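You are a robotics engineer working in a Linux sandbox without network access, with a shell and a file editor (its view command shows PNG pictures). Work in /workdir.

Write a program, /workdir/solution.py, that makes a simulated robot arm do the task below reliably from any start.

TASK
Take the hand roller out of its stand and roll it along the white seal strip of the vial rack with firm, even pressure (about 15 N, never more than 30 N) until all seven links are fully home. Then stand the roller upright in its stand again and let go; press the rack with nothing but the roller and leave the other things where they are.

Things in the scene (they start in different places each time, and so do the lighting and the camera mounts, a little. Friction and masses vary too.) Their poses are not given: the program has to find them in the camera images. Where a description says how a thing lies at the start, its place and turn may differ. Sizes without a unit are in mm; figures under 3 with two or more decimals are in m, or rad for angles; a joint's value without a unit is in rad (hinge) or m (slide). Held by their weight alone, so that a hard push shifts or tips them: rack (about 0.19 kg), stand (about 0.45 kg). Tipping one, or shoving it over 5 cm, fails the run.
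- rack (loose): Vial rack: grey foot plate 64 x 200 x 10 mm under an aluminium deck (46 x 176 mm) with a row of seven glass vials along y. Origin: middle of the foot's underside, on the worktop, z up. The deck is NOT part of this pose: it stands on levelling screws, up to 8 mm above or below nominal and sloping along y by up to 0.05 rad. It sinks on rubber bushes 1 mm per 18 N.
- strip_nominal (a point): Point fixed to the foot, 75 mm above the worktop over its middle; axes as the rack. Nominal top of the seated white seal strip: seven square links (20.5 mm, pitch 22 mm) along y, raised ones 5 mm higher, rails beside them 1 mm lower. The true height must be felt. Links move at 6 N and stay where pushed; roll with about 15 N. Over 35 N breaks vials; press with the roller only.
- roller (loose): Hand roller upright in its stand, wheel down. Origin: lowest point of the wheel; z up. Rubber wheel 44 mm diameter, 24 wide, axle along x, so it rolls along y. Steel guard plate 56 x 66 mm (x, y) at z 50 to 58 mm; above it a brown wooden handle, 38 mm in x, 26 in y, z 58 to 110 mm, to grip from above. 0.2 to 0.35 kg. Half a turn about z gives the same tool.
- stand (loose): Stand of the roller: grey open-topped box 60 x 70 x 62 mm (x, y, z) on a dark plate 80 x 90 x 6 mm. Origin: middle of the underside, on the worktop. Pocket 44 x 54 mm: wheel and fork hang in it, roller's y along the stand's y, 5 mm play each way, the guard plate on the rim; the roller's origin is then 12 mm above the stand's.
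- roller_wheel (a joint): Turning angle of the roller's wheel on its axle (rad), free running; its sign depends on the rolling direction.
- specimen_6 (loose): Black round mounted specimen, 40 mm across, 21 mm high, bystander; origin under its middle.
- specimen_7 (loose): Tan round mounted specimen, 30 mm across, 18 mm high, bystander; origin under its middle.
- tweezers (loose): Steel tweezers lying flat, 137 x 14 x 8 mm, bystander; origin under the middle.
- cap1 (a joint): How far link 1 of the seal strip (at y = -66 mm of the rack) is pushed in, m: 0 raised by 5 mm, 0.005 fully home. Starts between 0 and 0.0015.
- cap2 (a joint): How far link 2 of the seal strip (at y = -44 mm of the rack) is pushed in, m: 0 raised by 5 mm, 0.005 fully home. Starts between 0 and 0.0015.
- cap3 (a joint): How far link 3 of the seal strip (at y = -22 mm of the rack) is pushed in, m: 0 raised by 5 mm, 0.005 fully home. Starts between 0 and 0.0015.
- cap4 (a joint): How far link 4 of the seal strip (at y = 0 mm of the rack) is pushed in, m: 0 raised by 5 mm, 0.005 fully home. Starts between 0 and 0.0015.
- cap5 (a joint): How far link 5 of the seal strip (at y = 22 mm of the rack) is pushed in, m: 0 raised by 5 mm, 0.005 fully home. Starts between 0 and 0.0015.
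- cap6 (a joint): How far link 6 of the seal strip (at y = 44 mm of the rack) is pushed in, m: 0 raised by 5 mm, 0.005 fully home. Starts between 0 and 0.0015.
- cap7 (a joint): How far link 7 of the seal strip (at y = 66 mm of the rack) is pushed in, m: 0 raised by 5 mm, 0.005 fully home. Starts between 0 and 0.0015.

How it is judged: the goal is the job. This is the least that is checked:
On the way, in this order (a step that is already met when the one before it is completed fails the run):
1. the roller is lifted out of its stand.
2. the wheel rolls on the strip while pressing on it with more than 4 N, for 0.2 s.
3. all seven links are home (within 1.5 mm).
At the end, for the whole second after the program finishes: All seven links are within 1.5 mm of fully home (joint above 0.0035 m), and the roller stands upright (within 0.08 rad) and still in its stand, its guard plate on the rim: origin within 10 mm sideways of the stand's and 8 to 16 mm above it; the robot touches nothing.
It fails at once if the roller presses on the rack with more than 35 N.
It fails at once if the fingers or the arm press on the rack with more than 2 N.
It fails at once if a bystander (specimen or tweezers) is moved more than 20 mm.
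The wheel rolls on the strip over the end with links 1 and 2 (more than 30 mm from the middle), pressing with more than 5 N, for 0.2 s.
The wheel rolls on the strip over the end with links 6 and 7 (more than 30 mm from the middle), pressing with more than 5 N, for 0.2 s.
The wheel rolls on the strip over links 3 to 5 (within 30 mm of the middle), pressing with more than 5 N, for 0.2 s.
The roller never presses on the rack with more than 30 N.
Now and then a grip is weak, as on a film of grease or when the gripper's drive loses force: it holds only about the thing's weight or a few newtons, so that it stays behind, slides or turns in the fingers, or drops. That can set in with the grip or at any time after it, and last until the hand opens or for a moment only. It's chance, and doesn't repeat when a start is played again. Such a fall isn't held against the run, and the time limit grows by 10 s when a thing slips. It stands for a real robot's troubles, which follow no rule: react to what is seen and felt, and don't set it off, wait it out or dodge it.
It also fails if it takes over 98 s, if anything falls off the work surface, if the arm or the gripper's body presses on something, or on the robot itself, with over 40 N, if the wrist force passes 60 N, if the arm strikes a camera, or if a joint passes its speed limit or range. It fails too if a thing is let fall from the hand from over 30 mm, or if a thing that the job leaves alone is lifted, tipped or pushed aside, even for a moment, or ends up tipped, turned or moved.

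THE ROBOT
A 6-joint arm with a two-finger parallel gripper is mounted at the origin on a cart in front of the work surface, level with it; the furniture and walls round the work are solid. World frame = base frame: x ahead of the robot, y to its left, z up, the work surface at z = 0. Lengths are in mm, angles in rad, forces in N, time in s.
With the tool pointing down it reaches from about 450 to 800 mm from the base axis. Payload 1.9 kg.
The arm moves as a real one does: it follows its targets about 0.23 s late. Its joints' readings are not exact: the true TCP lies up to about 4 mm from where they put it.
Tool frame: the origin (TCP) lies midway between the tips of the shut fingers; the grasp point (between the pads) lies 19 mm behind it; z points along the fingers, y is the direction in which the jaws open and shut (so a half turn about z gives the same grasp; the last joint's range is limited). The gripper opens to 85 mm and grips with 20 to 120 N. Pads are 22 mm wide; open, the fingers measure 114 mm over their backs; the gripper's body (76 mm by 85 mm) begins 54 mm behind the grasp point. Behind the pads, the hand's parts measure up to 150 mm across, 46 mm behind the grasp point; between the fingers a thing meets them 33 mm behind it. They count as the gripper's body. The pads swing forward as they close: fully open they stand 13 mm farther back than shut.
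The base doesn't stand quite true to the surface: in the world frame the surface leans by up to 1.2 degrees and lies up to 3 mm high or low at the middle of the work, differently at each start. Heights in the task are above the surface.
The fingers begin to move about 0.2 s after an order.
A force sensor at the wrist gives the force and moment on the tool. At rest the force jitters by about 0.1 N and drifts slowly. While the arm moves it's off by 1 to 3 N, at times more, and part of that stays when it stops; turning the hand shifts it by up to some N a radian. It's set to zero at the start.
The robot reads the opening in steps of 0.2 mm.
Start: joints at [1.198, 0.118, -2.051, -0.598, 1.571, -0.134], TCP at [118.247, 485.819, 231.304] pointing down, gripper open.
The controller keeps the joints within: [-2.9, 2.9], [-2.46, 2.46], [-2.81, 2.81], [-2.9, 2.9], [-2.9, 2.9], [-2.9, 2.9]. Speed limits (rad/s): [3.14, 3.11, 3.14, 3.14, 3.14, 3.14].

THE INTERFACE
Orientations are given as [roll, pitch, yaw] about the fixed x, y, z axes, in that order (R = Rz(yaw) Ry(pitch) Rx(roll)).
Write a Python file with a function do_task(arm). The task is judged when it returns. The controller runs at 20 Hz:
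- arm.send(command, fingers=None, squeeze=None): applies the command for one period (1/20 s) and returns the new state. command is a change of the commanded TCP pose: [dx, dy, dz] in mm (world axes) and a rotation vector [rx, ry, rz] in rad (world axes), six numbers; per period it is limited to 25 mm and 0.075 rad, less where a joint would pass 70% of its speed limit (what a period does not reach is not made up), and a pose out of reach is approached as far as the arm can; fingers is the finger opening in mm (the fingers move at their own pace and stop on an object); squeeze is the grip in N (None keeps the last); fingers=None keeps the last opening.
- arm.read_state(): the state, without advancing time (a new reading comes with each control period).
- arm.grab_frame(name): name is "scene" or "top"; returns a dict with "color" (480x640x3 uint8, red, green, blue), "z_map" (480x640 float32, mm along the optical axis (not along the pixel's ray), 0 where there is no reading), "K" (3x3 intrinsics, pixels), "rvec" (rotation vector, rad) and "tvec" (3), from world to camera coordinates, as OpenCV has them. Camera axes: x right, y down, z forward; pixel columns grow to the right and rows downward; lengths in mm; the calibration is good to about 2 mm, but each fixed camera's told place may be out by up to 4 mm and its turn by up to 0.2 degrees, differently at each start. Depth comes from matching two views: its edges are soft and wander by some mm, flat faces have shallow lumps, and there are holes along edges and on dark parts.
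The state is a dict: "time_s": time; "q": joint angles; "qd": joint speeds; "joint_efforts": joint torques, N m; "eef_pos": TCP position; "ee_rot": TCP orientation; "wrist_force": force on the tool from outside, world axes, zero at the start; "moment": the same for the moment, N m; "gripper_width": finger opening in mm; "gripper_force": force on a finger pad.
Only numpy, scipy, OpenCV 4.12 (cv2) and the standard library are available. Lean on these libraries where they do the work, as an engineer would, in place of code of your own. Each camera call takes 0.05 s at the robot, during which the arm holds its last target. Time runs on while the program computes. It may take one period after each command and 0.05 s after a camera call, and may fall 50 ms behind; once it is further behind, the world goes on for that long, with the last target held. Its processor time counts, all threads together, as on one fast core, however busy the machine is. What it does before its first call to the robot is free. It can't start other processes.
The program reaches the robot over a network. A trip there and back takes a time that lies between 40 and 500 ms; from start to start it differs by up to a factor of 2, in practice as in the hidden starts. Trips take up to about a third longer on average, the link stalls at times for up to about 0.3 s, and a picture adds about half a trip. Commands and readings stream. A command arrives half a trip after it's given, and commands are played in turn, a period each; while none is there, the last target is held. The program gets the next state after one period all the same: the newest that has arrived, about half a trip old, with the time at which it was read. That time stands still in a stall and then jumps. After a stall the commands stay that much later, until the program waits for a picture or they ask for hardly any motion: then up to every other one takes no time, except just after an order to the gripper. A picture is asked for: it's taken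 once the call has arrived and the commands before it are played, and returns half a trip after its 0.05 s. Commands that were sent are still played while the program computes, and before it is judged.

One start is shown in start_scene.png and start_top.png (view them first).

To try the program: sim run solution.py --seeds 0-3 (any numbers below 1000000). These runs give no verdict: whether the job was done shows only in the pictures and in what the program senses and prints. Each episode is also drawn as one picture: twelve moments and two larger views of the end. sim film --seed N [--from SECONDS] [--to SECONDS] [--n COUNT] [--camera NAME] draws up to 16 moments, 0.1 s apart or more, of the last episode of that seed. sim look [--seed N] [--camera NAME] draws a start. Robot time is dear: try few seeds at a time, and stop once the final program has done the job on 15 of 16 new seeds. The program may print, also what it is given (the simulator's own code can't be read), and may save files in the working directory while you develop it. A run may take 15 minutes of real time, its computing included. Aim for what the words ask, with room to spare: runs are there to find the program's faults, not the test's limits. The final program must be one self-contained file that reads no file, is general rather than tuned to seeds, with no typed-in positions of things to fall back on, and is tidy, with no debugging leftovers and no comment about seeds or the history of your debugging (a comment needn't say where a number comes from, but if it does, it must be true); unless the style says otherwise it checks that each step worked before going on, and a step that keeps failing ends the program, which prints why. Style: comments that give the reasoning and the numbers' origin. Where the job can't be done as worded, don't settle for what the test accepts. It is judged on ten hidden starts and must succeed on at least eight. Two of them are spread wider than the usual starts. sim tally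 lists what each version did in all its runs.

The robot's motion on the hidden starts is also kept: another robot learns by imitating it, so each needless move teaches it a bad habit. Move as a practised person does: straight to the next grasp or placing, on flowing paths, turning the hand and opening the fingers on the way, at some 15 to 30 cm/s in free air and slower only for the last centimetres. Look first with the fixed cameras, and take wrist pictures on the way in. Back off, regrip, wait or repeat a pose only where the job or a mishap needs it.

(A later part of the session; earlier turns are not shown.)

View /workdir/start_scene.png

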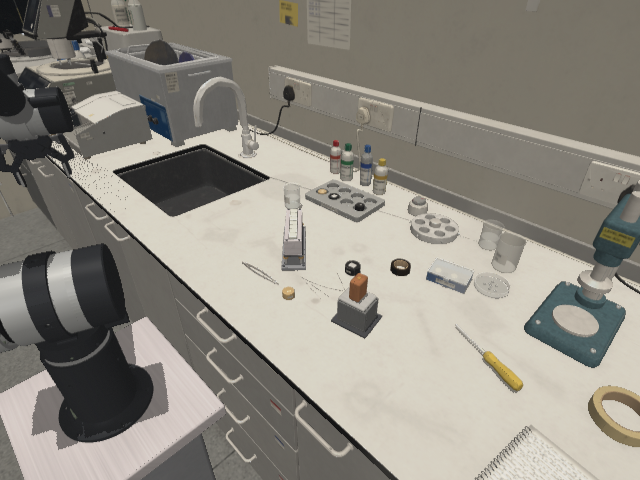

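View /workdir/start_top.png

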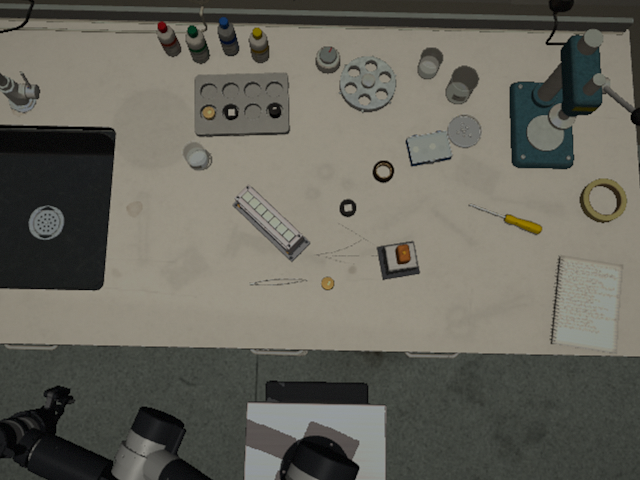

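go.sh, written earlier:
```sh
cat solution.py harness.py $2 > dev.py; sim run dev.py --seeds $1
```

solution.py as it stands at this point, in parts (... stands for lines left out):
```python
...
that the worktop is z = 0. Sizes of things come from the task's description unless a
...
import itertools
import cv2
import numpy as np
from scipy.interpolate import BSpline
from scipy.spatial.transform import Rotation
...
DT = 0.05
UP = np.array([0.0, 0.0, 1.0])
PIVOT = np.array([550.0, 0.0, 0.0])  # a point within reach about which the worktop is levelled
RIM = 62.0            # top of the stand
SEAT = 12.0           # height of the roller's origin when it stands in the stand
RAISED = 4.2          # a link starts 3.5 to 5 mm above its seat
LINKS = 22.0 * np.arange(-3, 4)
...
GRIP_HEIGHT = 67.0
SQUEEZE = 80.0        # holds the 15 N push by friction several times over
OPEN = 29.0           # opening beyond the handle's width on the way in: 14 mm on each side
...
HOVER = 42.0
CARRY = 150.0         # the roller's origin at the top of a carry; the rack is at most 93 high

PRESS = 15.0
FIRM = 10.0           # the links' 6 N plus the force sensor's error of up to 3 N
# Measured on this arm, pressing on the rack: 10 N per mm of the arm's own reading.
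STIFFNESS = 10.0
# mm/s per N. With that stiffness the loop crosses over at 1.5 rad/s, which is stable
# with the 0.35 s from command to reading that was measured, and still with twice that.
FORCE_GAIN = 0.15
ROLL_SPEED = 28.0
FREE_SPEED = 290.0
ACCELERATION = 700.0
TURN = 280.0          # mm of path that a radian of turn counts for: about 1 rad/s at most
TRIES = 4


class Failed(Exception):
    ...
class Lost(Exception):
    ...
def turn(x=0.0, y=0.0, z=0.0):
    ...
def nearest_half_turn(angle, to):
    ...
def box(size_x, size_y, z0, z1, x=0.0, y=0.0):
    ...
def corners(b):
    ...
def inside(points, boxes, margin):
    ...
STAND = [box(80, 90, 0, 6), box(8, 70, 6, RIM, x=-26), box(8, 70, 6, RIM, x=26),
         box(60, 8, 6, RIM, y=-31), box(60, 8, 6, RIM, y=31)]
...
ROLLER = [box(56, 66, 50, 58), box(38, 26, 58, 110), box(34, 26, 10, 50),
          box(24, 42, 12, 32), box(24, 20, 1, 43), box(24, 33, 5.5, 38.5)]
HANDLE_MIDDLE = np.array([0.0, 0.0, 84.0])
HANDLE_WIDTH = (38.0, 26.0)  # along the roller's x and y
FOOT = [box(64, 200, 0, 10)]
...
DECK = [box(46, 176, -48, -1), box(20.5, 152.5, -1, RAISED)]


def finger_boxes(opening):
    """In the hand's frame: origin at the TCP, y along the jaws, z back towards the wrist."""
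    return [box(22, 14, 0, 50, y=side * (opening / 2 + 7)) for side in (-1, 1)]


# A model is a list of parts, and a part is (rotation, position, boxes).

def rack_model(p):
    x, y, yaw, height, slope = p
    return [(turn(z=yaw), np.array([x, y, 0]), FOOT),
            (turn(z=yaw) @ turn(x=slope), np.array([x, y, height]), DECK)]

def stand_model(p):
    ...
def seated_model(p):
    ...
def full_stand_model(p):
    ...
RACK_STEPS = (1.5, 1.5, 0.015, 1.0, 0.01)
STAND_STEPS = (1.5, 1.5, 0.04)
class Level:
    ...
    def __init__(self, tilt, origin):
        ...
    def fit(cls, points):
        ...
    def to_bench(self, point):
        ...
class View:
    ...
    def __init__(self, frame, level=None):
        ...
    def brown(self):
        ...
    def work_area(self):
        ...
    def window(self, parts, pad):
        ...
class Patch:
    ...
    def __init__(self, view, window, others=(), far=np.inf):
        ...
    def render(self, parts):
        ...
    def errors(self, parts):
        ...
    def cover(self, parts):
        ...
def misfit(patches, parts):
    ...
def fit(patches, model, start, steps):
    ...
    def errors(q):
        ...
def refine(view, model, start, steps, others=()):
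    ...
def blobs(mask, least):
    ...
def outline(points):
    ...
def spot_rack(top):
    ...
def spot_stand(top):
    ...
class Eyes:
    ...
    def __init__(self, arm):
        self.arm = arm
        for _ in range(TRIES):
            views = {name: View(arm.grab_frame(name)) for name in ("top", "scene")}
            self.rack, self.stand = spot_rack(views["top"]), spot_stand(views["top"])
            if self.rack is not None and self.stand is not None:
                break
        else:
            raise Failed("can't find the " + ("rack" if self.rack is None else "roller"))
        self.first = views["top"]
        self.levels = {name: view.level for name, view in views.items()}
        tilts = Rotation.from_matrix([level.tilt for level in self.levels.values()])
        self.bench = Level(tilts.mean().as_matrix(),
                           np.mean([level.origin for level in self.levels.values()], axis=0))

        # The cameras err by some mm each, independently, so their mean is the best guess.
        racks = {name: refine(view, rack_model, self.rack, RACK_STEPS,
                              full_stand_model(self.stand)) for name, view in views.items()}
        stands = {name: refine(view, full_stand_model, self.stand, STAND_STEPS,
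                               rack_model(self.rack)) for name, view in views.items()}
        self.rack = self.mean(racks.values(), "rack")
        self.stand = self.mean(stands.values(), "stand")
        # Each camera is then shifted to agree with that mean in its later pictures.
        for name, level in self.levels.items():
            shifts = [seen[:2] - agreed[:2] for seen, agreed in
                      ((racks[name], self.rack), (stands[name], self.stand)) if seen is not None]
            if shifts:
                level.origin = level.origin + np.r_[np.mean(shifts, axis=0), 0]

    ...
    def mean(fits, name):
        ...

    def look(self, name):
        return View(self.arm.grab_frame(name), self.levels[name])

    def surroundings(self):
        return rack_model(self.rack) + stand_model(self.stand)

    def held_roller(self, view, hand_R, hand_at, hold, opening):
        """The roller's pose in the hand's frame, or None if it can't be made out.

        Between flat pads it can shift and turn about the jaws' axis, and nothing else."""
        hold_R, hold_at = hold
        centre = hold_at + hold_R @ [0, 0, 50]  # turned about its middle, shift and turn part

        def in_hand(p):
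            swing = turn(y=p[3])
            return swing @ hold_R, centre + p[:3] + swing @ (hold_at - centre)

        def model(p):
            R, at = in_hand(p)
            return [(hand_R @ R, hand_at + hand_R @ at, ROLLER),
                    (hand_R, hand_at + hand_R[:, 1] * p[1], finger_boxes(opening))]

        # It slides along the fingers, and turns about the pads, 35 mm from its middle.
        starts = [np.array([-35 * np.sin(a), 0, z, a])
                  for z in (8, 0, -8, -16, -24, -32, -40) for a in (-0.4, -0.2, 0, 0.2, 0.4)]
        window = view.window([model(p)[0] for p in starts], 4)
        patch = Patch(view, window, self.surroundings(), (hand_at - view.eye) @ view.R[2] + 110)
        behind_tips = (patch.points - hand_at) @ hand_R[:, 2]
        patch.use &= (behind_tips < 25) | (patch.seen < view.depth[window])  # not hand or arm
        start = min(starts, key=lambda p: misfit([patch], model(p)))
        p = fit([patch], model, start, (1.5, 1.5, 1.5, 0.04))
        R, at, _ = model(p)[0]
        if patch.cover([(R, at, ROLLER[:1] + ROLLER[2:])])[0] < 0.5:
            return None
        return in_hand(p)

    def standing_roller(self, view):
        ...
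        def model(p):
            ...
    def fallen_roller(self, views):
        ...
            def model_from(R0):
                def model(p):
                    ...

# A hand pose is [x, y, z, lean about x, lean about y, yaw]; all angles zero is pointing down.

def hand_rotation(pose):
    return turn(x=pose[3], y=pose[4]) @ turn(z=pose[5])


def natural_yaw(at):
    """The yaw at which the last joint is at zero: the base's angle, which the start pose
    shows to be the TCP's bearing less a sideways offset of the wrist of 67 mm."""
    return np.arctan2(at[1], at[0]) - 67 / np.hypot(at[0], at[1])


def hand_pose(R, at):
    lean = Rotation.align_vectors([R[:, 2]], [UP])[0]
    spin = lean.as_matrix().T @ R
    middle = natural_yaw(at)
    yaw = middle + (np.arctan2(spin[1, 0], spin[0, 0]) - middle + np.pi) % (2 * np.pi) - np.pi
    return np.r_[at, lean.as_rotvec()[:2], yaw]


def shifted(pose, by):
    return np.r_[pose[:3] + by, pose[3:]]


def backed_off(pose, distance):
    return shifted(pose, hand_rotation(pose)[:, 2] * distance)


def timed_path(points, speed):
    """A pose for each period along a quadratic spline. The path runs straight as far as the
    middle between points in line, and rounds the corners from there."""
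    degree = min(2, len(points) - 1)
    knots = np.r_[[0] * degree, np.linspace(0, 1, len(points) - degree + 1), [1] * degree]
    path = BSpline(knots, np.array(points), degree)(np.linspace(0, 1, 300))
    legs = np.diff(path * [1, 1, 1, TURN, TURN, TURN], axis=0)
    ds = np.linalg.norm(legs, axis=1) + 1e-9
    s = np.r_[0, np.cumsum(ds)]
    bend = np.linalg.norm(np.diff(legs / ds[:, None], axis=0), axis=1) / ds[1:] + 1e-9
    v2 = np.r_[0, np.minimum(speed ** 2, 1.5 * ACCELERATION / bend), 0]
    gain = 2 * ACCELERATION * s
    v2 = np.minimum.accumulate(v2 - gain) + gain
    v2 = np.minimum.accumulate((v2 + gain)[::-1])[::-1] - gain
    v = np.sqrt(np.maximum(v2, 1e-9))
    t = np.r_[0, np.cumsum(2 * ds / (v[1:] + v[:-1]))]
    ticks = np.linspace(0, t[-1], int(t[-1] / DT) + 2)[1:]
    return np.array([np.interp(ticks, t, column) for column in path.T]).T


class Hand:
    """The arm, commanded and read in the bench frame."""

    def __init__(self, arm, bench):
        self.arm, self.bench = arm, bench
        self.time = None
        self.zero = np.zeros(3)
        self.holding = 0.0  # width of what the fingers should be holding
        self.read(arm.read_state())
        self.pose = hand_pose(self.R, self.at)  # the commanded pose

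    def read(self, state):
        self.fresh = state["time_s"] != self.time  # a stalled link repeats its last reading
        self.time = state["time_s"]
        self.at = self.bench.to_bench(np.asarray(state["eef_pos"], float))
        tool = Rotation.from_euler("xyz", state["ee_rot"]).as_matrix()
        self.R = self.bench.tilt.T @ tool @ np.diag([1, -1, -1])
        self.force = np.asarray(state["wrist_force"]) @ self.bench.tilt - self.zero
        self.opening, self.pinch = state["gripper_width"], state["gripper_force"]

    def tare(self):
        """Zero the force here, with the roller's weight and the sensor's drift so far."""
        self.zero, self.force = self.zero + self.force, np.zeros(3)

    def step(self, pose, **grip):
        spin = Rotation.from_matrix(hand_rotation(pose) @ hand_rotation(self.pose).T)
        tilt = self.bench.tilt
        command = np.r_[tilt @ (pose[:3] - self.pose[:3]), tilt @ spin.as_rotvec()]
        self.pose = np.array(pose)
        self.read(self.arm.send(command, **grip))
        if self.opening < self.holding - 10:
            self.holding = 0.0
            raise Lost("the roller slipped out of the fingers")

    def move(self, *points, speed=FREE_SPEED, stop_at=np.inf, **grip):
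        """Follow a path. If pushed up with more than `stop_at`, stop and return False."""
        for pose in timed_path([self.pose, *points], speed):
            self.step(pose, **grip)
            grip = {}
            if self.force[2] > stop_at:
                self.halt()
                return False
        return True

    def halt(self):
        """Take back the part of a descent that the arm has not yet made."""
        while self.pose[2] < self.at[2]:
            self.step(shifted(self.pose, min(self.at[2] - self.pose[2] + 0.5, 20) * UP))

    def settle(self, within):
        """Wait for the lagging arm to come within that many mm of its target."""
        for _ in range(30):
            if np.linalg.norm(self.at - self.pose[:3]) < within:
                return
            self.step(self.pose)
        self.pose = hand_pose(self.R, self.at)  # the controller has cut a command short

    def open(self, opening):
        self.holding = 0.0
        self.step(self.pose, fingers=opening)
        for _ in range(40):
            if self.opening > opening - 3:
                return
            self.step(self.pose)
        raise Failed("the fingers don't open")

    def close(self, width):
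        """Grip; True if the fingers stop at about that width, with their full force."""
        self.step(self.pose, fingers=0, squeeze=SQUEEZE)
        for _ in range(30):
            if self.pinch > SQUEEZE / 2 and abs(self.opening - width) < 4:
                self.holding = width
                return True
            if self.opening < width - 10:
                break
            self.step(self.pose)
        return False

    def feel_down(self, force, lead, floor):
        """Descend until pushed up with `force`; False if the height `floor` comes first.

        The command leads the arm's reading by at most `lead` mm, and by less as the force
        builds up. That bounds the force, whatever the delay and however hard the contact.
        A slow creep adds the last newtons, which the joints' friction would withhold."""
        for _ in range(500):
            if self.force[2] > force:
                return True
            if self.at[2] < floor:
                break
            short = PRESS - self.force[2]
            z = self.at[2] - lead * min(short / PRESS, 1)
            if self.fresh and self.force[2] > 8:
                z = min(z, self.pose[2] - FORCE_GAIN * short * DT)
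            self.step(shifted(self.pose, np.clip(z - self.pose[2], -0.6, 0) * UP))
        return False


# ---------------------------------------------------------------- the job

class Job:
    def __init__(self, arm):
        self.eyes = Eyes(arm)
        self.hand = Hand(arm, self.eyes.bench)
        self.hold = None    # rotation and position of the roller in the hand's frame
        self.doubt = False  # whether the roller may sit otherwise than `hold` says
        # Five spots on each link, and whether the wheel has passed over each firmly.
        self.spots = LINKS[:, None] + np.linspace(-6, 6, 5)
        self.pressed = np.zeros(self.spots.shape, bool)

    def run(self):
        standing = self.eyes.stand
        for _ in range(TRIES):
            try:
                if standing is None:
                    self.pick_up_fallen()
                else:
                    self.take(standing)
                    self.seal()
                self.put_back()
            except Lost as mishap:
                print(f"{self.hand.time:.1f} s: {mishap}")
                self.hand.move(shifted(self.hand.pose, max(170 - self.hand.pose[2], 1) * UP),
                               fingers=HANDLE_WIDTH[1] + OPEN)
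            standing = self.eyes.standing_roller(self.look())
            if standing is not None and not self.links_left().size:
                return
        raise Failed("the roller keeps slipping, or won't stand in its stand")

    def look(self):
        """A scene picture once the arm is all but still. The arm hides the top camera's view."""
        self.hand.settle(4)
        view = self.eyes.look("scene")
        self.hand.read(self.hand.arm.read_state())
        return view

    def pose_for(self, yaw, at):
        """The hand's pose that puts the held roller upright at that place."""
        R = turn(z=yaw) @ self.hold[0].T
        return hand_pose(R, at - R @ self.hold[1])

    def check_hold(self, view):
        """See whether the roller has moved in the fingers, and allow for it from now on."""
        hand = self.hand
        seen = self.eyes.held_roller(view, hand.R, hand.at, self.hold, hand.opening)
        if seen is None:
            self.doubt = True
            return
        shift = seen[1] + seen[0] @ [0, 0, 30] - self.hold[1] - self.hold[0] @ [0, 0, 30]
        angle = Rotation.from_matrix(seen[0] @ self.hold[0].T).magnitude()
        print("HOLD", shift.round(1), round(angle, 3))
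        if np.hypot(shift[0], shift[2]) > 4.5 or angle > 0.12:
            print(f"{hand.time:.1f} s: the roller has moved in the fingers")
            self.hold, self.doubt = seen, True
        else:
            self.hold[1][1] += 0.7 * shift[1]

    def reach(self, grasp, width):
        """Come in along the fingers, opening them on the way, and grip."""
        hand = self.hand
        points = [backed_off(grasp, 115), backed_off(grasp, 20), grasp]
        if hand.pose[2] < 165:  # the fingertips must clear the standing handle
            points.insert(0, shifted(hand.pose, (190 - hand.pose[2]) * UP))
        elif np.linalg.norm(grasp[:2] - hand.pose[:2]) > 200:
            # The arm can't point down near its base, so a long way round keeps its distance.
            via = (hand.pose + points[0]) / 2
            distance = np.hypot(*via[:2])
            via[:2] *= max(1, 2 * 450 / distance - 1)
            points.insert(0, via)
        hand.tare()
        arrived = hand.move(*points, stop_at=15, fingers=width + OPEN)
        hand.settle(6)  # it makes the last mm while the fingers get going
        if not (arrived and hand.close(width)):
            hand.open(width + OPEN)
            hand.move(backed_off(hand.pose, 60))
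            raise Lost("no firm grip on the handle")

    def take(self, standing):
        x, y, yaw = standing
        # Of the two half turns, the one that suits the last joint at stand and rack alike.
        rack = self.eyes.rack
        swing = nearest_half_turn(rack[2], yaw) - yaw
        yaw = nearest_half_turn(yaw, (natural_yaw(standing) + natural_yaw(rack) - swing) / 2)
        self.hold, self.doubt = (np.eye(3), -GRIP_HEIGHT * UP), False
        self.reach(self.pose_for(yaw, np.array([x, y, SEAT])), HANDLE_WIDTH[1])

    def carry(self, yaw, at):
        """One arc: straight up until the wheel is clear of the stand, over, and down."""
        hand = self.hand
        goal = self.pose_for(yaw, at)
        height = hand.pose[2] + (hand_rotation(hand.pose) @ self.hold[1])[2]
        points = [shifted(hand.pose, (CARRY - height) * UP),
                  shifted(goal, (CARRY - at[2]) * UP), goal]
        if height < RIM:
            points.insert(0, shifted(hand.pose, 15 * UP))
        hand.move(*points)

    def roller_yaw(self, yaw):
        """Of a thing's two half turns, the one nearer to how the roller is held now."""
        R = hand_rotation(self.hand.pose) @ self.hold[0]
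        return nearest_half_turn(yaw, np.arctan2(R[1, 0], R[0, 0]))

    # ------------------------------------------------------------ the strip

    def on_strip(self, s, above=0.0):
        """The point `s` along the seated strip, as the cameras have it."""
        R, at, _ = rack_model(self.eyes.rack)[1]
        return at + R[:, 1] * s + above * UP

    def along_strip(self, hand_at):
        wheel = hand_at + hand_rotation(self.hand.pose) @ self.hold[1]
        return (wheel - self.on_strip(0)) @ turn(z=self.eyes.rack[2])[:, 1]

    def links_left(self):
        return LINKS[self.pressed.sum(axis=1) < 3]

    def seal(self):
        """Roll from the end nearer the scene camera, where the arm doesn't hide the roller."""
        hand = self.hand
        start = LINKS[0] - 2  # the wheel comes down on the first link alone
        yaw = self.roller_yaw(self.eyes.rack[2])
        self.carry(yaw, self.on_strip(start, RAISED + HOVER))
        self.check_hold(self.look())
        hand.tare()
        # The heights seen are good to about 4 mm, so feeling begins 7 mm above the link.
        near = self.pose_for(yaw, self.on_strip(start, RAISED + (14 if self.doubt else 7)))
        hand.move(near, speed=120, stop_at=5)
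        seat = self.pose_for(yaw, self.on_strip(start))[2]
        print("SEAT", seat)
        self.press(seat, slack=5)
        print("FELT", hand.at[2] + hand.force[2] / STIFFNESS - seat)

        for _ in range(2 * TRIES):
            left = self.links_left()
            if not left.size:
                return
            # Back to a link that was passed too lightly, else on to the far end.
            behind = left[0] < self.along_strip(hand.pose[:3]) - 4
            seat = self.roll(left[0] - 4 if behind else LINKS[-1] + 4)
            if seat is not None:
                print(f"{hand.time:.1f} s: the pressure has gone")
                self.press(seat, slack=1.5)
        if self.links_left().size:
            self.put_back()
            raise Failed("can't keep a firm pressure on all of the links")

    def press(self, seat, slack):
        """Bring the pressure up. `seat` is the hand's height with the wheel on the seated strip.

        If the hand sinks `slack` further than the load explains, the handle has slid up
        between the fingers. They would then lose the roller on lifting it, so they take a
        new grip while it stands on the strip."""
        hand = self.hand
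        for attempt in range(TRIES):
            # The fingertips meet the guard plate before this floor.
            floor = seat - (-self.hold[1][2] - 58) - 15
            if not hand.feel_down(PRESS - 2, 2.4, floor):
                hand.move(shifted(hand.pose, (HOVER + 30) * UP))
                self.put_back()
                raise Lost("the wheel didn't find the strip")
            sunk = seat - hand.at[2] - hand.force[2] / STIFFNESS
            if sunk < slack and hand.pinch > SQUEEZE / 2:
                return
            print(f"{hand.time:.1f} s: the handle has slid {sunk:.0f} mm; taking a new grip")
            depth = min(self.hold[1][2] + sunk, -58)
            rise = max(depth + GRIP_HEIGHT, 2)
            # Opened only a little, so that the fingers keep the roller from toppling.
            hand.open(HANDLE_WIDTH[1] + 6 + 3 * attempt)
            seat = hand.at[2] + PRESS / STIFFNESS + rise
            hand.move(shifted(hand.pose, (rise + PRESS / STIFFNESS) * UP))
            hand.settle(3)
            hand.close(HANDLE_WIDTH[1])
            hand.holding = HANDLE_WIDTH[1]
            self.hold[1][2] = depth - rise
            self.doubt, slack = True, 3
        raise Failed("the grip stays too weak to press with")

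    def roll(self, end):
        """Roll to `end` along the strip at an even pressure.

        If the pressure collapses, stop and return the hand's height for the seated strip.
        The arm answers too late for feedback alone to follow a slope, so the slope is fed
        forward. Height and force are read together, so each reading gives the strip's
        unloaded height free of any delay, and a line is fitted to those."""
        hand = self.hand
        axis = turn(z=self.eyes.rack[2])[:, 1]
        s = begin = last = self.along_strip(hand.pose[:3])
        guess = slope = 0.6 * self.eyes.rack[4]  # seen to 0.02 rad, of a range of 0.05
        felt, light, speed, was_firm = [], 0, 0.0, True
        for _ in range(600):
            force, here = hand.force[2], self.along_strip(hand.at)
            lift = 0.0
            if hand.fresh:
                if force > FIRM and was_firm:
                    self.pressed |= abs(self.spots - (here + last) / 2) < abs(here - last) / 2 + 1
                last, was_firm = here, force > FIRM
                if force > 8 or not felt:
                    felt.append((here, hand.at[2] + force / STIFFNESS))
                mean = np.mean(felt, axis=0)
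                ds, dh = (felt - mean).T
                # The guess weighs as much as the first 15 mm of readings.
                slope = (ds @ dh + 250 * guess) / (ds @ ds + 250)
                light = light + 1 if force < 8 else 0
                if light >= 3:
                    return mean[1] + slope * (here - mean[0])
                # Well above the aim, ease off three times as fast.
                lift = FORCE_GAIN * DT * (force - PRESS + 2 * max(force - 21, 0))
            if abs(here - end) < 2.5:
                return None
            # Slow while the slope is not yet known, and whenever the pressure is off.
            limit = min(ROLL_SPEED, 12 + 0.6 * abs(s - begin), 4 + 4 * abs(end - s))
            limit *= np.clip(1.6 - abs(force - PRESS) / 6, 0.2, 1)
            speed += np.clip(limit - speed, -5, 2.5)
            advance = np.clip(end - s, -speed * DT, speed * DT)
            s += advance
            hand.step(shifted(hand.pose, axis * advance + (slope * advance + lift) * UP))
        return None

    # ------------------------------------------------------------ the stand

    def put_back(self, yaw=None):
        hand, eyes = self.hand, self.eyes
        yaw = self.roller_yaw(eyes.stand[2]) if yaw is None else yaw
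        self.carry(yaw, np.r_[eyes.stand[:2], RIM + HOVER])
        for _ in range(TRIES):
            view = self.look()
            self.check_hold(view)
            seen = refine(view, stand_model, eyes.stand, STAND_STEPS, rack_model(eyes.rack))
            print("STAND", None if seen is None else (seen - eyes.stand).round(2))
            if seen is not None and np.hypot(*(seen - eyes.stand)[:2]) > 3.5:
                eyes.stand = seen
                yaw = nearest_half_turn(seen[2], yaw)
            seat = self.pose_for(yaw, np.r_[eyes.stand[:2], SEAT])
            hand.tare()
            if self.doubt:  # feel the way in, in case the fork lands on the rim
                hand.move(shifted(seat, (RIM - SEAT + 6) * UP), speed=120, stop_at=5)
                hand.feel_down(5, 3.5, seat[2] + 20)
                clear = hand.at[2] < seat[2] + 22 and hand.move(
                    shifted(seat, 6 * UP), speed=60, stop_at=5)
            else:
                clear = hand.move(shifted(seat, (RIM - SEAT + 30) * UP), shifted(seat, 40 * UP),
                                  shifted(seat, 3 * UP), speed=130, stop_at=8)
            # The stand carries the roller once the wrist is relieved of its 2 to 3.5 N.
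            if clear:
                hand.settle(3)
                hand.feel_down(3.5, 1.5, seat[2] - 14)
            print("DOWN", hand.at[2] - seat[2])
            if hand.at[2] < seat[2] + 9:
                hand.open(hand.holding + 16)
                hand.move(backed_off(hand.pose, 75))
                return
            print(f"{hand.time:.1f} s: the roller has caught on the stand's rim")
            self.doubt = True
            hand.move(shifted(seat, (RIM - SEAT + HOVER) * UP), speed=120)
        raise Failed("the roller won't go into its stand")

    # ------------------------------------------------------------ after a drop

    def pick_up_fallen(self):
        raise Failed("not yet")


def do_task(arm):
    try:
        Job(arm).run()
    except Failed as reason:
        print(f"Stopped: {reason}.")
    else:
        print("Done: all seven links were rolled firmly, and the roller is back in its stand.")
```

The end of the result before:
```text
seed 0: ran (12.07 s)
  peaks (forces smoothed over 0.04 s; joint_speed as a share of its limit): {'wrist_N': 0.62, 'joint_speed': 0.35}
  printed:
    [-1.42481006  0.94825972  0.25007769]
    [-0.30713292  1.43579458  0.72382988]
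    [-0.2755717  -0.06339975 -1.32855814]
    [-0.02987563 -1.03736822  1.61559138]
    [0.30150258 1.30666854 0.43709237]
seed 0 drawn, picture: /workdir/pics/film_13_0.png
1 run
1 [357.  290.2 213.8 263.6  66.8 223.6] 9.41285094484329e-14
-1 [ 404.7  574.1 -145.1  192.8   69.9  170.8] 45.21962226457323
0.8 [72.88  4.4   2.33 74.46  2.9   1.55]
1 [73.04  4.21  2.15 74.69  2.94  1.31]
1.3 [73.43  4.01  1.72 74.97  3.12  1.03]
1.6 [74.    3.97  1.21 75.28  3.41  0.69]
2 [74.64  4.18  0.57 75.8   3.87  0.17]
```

```bash
cd /workdir; cat > ed.py <<'E'
s=open('solution.py').read()
def rep(a,b):
    global s
    assert s.count(a)==1,(s.count(a),a)
    s=s.replace(a,b)
def between(a,b,new):
    global s
    assert s.count(a)==1,a
    i=s.index(a);j=s.index(b,i);s=s[:i]+new+s[j:]
def save(): open('solution.py','w').write(s)
E
cat > e1.py <<'E'
from ed import *
between("# mm/s per N. With","ROLL_SPEED",'''# Integral (mm/s per N) and proportional (mm per N) gains. Measured: a command makes 5 to
# 7.5 N per mm and shows in the readings 0.35 s later. So the loop crosses over below
# 2 rad/s, and stays stable with twice that delay.
GAIN_I, GAIN_P = 0.25, 0.04
''')
rep('''TRIES = 4
''','''TRIES = 4

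# The arm, fitted to its joint and TCP readings: height of the shoulder, upper arm plus
# forearm, fourth joint to wrist, the wrist's sideways offset, and wrist to TCP.
SHOULDER, ARM, WRIST_LINK, WRIST_OFFSET, HAND_LENGTH = 264.0, 647.0, 214.0, 67.0, 224.0
''')
rep('''        self.stand = self.mean(stands.values(), "stand")
''','''        self.stand = self.mean(stands.values(), "stand")
        # Soft edges pull the fitted deck down by 2 mm; the strip's own pixels put that right.
        R, at, _ = rack_model(self.rack)[1]
        near = [view.points[view.window(rack_model(self.rack), 0)] for view in views.values()]
        near = (np.vstack([p.reshape(-1, 3) for p in near]) - at) @ R
        self.rack[3] += np.median(near[inside(near, [box(12, 140, -8, 18)], 0), 2]) - RAISED
''')
between("def natural_yaw","def hand_pose",'''def natural_yaw(at):
    """The base's angle, and so the yaw with the last joint at zero, for a wrist above `at`."""
    return np.arctan2(at[1], at[0]) - np.arcsin(WRIST_OFFSET / np.hypot(at[0], at[1]))


def comfortable(pose):
    """Whether the arm can take this leaning pose, away from its limits and off the worktop."""
    R = hand_rotation(pose)
    wrist = pose[:3] + HAND_LENGTH * R[:, 2]
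    link = np.cross(turn(z=natural_yaw(wrist))[:, 1], R[:, 2])
    if np.linalg.norm(link) < 0.4:  # the fourth and the last joint would line up
        return False
    link /= np.linalg.norm(link)
    fourth = wrist - WRIST_LINK * link
    last_joint = np.arccos(np.clip(link @ R[:, 0], -1, 1))
    return (last_joint < 2.75 and fourth[2] > 120 and np.hypot(*fourth[:2]) > 190
            and np.linalg.norm(fourth - SHOULDER * UP) < ARM - 25)


''')
rep('''            if self.fresh and self.force[2] > 8:
                z = min(z, self.pose[2] - FORCE_GAIN * short * DT)''','''            if self.fresh and self.force[2] > 7:
                z = min(z, self.pose[2] - GAIN_I * short * DT)''')
rep('''        self.reach(self.pose_for(yaw, np.array([x, y, SEAT])), HANDLE_WIDTH[1])
''','''        self.reach(self.pose_for(yaw, np.array([x, y, SEAT])), HANDLE_WIDTH[1])
        self.hold[1][2] = SEAT - self.hand.at[2]  # friction leaves the arm a mm or so short
''')
rep("hand.feel_down(PRESS - 2, 2.4, floor)","hand.feel_down(FIRM - 1, 2.8, floor)")
between('''        felt, light, speed, was_firm''','''    # ------------------------------------------------------------ the stand''','''        felt, light, waited, speed, was_firm = [], 0, 0, 0.0, False
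        aim, smoothed = FIRM, hand.force[2]
        # Under load the joints' friction can leave the arm up to 5 mm short of its target,
        # so the roll ends when the links are done, or a moment after the target has stopped.
        while not (s == end and (waited > 16 or not self.links_left().size)):
            force, here = hand.force[2], self.along_strip(hand.at)
            # As the joints begin to turn, their friction lets go of some 6 N that it held
            # back. The aim starts that much low, and rises while they get going.
            aim = min(aim + 4 * DT, PRESS)
            lift = 0.0
            if hand.fresh:
                if force > FIRM and was_firm:
                    self.pressed |= abs(self.spots - (here + last) / 2) < abs(here - last) / 2 + 1
                last, was_firm = here, force > FIRM
                if force > 8 or not felt:
                    felt.append((here, hand.at[2] + force / STIFFNESS))
                mean = np.mean(felt, axis=0)
                ds, dh = (felt - mean).T
                # The guess weighs as much as the first 15 mm of readings.
                slope = (ds @ dh + 250 * guess) / (ds @ ds + 250)
                light = light + 1 if force < 7.5 or hand.pinch < SQUEEZE / 2 else 0
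                if light >= 3:
                    return mean[1] + slope * (here - mean[0])
                change = 0.5 * (force - smoothed)
                smoothed += change
                # Well above the aim, ease off three times as fast.
                lift = GAIN_P * change + GAIN_I * DT * (force - aim + 2 * max(force - 21, 0))
            # Slow while the slope is not yet known, and whenever the pressure is off.
            limit = min(ROLL_SPEED, 12 + 0.6 * abs(s - begin), 8 + 4 * abs(end - s))
            limit *= np.clip(1.8 - abs(force - PRESS) / 6, 0.25, 1)
            speed += np.clip(limit - speed, -5, 2.5)
            advance = np.clip(end, s - speed * DT, s + speed * DT) - s
            s = end if abs(end - s - advance) < 1e-6 else s + advance
            waited += s == end
            hand.step(shifted(hand.pose, axis * advance + (slope * advance + lift) * UP))
        return None

''')
rep("left[0] - 4 if behind else LINKS[-1] + 4","left[0] - 6 if behind else LINKS[-1] + 5")
rep("start = LINKS[0] - 2 ","start = LINKS[0] - 3 ")
rep("shifted(seat, 3 * UP), speed=130","shifted(seat, 1.5 * UP), speed=130")
rep('''                hand.settle(3)
                hand.feel_down(3.5, 1.5, seat[2] - 14)''','''                hand.settle(4)
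                hand.feel_down(3.5, 2.2, seat[2] - 14)''')
rep('''                if standing is None:
                    self.pick_up_fallen()
                else:
                    self.take(standing)
                    self.seal()
                self.put_back()
''','''                if standing is None:
                    self.rescue()
                else:
                    self.take(standing)
                    self.seal()
                    self.put_back()
''')
rep("        for _ in range(TRIES):\n            try:","        for _ in range(2 * TRIES):\n            try:")
between("    def pick_up_fallen","def do_task",'''    def rescue(self):
        """Find the fallen roller, pick it up with the hand leaning, and stand it in its stand.

        The hand can't get end-on to a handle that lies on the worktop. So it shares the
        quarter turn: it leans one way to pick up and the other way to put down."""
        hand, eyes = self.hand, self.eyes
        # Swing towards the start, where the arm hides the spot from neither camera.
        bearing = min(np.arctan2(hand.pose[1], hand.pose[0]) + 0.7, 1.2)
        aside = np.array([480 * np.cos(bearing), 480 * np.sin(bearing), 240])
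        hand.move(shifted(hand.pose, 40 * UP), np.r_[aside, 0, 0, natural_yaw(aside)])
        for _ in range(2):
            views = [self.look(), eyes.look("top")][::-1]
            eyes.recheck(views)
            roller = eyes.fallen_roller(views)
            if roller is not None:
                break
        else:
            raise Failed("the roller has fallen and can't be found")
        grasp, self.hold, width, opening, yaw = self.plan_rescue(*roller, views)
        print("PLAN", roller[0].round(2).tolist(), roller[1].round(), grasp.round(2), width, opening)
        self.reach(grasp, width, opening, speed=200)
        self.doubt = True
        # High enough for the wheel to swing down beneath the hand.
        hand.move(shifted(hand.pose, (200 - hand.pose[2]) * UP), speed=200)
        self.put_back(yaw)

    def plan_rescue(self, R, at, views):
        """The grasp on the handle with the least lean that is clear of everything else."""
        eyes = self.eyes
        # Obstacles: what stands on the worktop, without the roller and the rack's glare.
        top = views[0]
        seen = top.points[top.valid & (cv2.blur(top.points[..., 2], (3, 3)) > 9)]
        seen = seen[(np.linalg.norm(seen - at, axis=1) < 330) & (seen[:, 2] < 190)]
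        seen = seen[~inside((seen - at) @ R, ROLLER, 11)]
        stand_at = np.r_[eyes.stand[:2], SEAT]
        options = []
        for jaws, angle, flip, back, spare in itertools.product(
                (0, 1), np.arange(-7, 8) * 0.18, (0, np.pi), (0, 5, 10), (OPEN, 16)):
            grip = turn(*np.eye(3)[jaws] * angle) @ turn(z=flip + (1 - jaws) * np.pi / 2)
            # The pads close on the handle's outer half, clear of the guard plate.
            tips = 89 * UP + (back - 19) * grip[:, 2]
            hand_R, hand_at = R @ grip, at + R @ tips
            lean = np.arccos(np.clip(hand_R[2, 2], -1, 1))
            width = HANDLE_WIDTH[jaws]
            shape = hand_boxes(width + spare)
            if lean > 1.0 or min((corners(b) @ hand_R[2]).min() for b in shape) + hand_at[2] < 4:
                continue
            grasp = hand_pose(hand_R, hand_at)
            if not (comfortable(grasp) and comfortable(backed_off(grasp, 115))):
                continue
            self.hold = (grip.T, -grip.T @ tips)
            for yaw in eyes.stand[2] + np.array([0, np.pi]):
                place = self.pose_for(yaw, stand_at)
                if comfortable(place) and comfortable(shifted(place, (CARRY - SEAT) * UP)):
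                    cost = (lean ** 2 + angle ** 2 + 0.05 * back + 0.3 * (spare < OPEN)
                            + 0.05 * abs(place[5] - grasp[5]))
                    options.append((cost, grasp, self.hold, width, spare, yaw, place))
        options.sort(key=lambda option: option[0])
        for margin in (7, 3):  # for the cameras' errors; less if there is no other way
            for _, grasp, hold, width, spare, yaw, place in options:
                shape = hand_boxes(width + spare)
                hits = sum(inside((seen - p[:3]) @ hand_rotation(p), shape, margin).sum()
                           for p in (grasp, place))
                if hits <= 3:  # stray depth readings
                    return grasp, hold, width, spare, yaw
        raise Failed("the roller has fallen where the hand can't get at it")


''')
rep('''    def reach(self, grasp, width):
        """Come in along the fingers, opening them on the way, and grip."""''','''    def reach(self, grasp, width, spare=OPEN, speed=FREE_SPEED):
        """Come in along the fingers, opening them on the way, and grip."""''')
between("        if hand.pose[2] < 165:","        hand.tare()\n        arrived",'''        if np.linalg.norm(grasp[:2] - hand.pose[:2]) < 30:  # another try, from just above
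            points = points[1:] if hand.pose[2] < points[0][2] else points
        else:
            # Keep above the standing handle on the way. The arm can't point down near its
            # base, so a long way round also keeps 450 mm from that.
            via = (hand.pose + points[0]) / 2
            via[:2] *= max(1, 2 * 450 / np.hypot(*via[:2]) - 1)
            via[2] = max(via[2], 210)
            points.insert(0, via)
            if points[1][2] < 170:
                points.insert(1, shifted(points[1], (190 - points[1][2]) * UP))
''')
rep("hand.move(*points, stop_at=15, fingers=width + OPEN)","hand.move(*points, speed=speed, stop_at=15, fingers=width + spare)")
rep("            hand.open(width + OPEN)\n","            hand.open(width + spare)\n")
rep('''# A model is a list''','''def hand_boxes(opening):
    """Fingers, their linkage and the gripper's body up to the wrist, in the same frame."""
    return finger_boxes(opening) + [box(30, opening + 70, 35, 60), box(40, 150, 58, 80),
                                    box(76, 85, 72, HAND_LENGTH + 60)]


# A model is a list''')
rep('''    def held_roller(self''','''    def recheck(self, views):
        """Find rack and stand again after a fall, which may have knocked them."""
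        for name, model, steps in (("rack", rack_model, RACK_STEPS),
                                   ("stand", stand_model, STAND_STEPS)):
            known = getattr(self, name)
            fits = [refine(view, model, known, steps) for view in views]
            fits = [p for p in fits if p is not None]
            if fits:
                seen = np.mean(fits, axis=0)
                if np.hypot(*(seen - known)[:2]) > 2.5 or abs(seen[2] - known[2]) > 0.05:
                    known[:3] = seen[:3]

    def held_roller(self''')
save()
E
python3 e1.py
cat > inj_drop.py <<'E'
def INJECT(s,tag,n,h,k):
    if tag=='seal.carry' and not s.done and n==26: s.done=True; s.t=len(s.L); return dict(fingers=45)
    if s.done and len(s.L)==s.t+7: return dict(fingers=0)
    return k
E
sh go.sh 4-6 inj_drop.py
```

```text
seed 4: ran (57.28 s, 0.68 s of it while the program computed)
  peaks (forces smoothed over 0.04 s; joint_speed as a share of its limit): {'wrist_N': 14.99, 'joint_speed': 0.33}
  printed:
    8.0 s: the roller slipped out of the fingers
    PLAN [[-0.7, -0.24, 0.68], [0.72, -0.18, 0.67], [-0.04, 0.95, 0.3]] [ 471. -186.   12.] [ 5.2443e+02 -1.3389e+02  2.2800e+01 -4.1000e-01  3.7000e-01 -2.3800e+00] 38.0 29.0
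    HOLD [ 1.  -1.5  0.6] 0.08
    STAND [-0.05 -0.54  0.  ]
    DOWN 0.4182303824220952
    HOLD [-0.6  0.1 -0.7] 0.028
    SEAT 140.94744969527466
    FELT 1.975945042761822
    HOLD [ 0.3  1.  -0.9] 0.01
    STAND [-1.73 -0.7   0.  ]
    DOWN 0.06469745420876905
    Done: all seven links were rolled firmly, and the roller is back in its stand.
    roll N min/mean/max 9.4 14.2 17.6 sd 1.3 minpinch 0 logs/r1799218688525.pkl
seed 5: ran (11.99 s, 0.55 s of it while the program computed)
  peaks (forces smoothed over 0.04 s; joint_speed as a share of its limit): {'wrist_N': 5.5, 'joint_speed': 0.24}
  printed:
    6.7 s: the roller slipped out of the fingers
    Stopped: the roller has fallen where the hand can't get at it.
    roll N min/mean/max 0.0 0.0 0.0 sd 0.0 minpinch 0 logs/r1799218629804.pkl
seed 6: ran (11.62 s, 0.59 s of it while the program computed)
  peaks (forces smoothed over 0.04 s; joint_speed as a share of its limit): {'wrist_N': 5.56, 'joint_speed': 0.2}
  printed:
    6.8 s: the roller slipped out of the fingers
    Stopped: the roller has fallen where the hand can't get at it.
    roll N min/mean/max 0.0 0.0 0.0 sd 0.0 minpinch 0 logs/r1799218629793.pkl
seed 4 drawn, picture: /workdir/pics/film_16_4.png
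seed 5 drawn, picture: /workdir/pics/film_16_5.png
seed 6 drawn, picture: /workdir/pics/film_16_6.png
3 run
```

View /workdir/pics/film_16_4.png

```bash
cd /workdir; cat > rs.py <<'E'
import sys,pickle,cv2,numpy as np,solution as S
np.set_printoptions(precision=2,suppress=True,linewidth=200)
class Arm:
    def __init__(s,F):s.F=list(F)
    def grab_frame(s,n):return s.F.pop(0)[2]
def overlay(V,parts,c3,W=120,H=90,Z=4):
    pr=lambda P:(lambda c:c[:,:2]/c[:,2:])((np.atleast_2d(P)-V.eye)@V.R.T@V.K.T)
    o=np.maximum(pr(c3)[0].round().astype(int)-[W//2,H//2],0)
    im=cv2.resize(V.color[o[1]:o[1]+H,o[0]:o[0]+W,::-1],(W*Z,H*Z),interpolation=cv2.INTER_CUBIC)
    for R,t,bs in parts:
        for b in bs:
            uv=((pr(S.corners(b)@R.T+t)-o+.5)*Z).astype(int)
            for i in range(8):
                for k in(1,2,4):
                    if not i&k:cv2.line(im,tuple(map(int,uv[i])),tuple(map(int,uv[i+k])),(0,0,255))
    return im
rows=[]
for fn in sys.argv[1:]:
    L,F=pickle.load(open(fn,'rb'));e=S.Eyes(Arm(F))
    k=[i for i,f in enumerate(F) if f[1]=='top'][1]
    views=[S.View(F[k][2],e.levels['top']),S.View(F[k-1][2],e.levels['scene'])]
    e.recheck(views);r=e.fallen_roller(views);print(fn,e.rack,e.stand,r)
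    if r is None:r=(np.eye(3),np.r_[e.rack[:2],0])
    rows.append(np.hstack([overlay(V,p,r[1]+r[0][:,2]*50) for V in views for p in([],[(*r,S.ROLLER[:4])])]))
    j=S.Job.__new__(S.Job);j.eyes=e
    try:print(j.plan_rescue(*r,views))
    except S.Failed as x:print(x)
cv2.imwrite('a.png',np.vstack(rows))
E
python3 rs.py logs/r1799218688525.pkl logs/r1799218629804.pkl logs/r1799218629793.pkl
```

View /workdir/a.png

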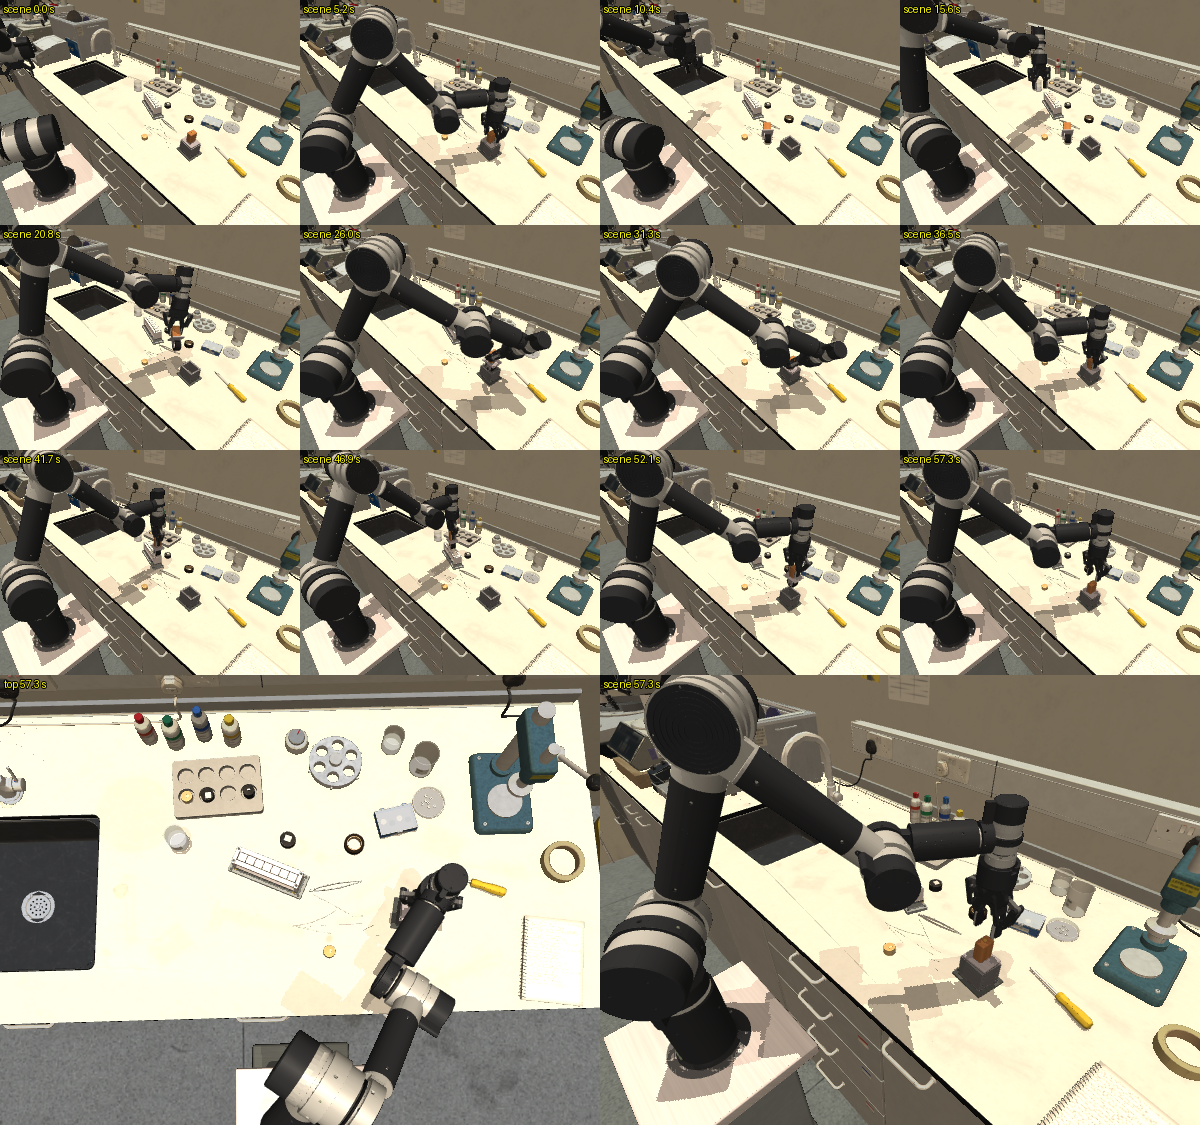

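```text
logs/r1799218688525.pkl [628.27  72.05  -0.42  73.16   0.  ] [ 511.3  -281.9    -0.19] (array([[-0.7 , -0.24,  0.68],
       [ 0.72, -0.18,  0.67],
       [-0.04,  0.95,  0.3 ]]), array([ 470.84, -186.44,   12.48]))
(array([ 524.43, -133.89,   22.8 ,   -0.41,    0.37,   -2.38]), (array([[ 0.  ,  0.75, -0.66],
       [-1.  ,  0.  , -0.  ],
       [ 0.  ,  0.66,  0.75]]), array([ 58.69,   0.  , -47.91])), 38.0, 29.0, np.float64(2.9556615640446644))
logs/r1799218629804.pkl [ 538.11 -276.26   -0.33   79.22   -0.03] [456.8  219.76  -0.25] (array([[ 0.96, -0.14, -0.25],
       [-0.28, -0.35, -0.9 ],
       [ 0.04,  0.93, -0.37]]), array([491.86, -59.29,  48.73]))
the roller has fallen where the hand can't get at it
logs/r1799218629793.pkl [ 413.16 -152.75   -0.24   71.65    0.01] [589.23  99.9    0.21] (array([[ 0.98, -0.1 , -0.2 ],
       [-0.22, -0.36, -0.91],
       [ 0.02,  0.93, -0.37]]), array([ 494.64, -142.35,   48.54]))
the roller has fallen where the hand can't get at it
```

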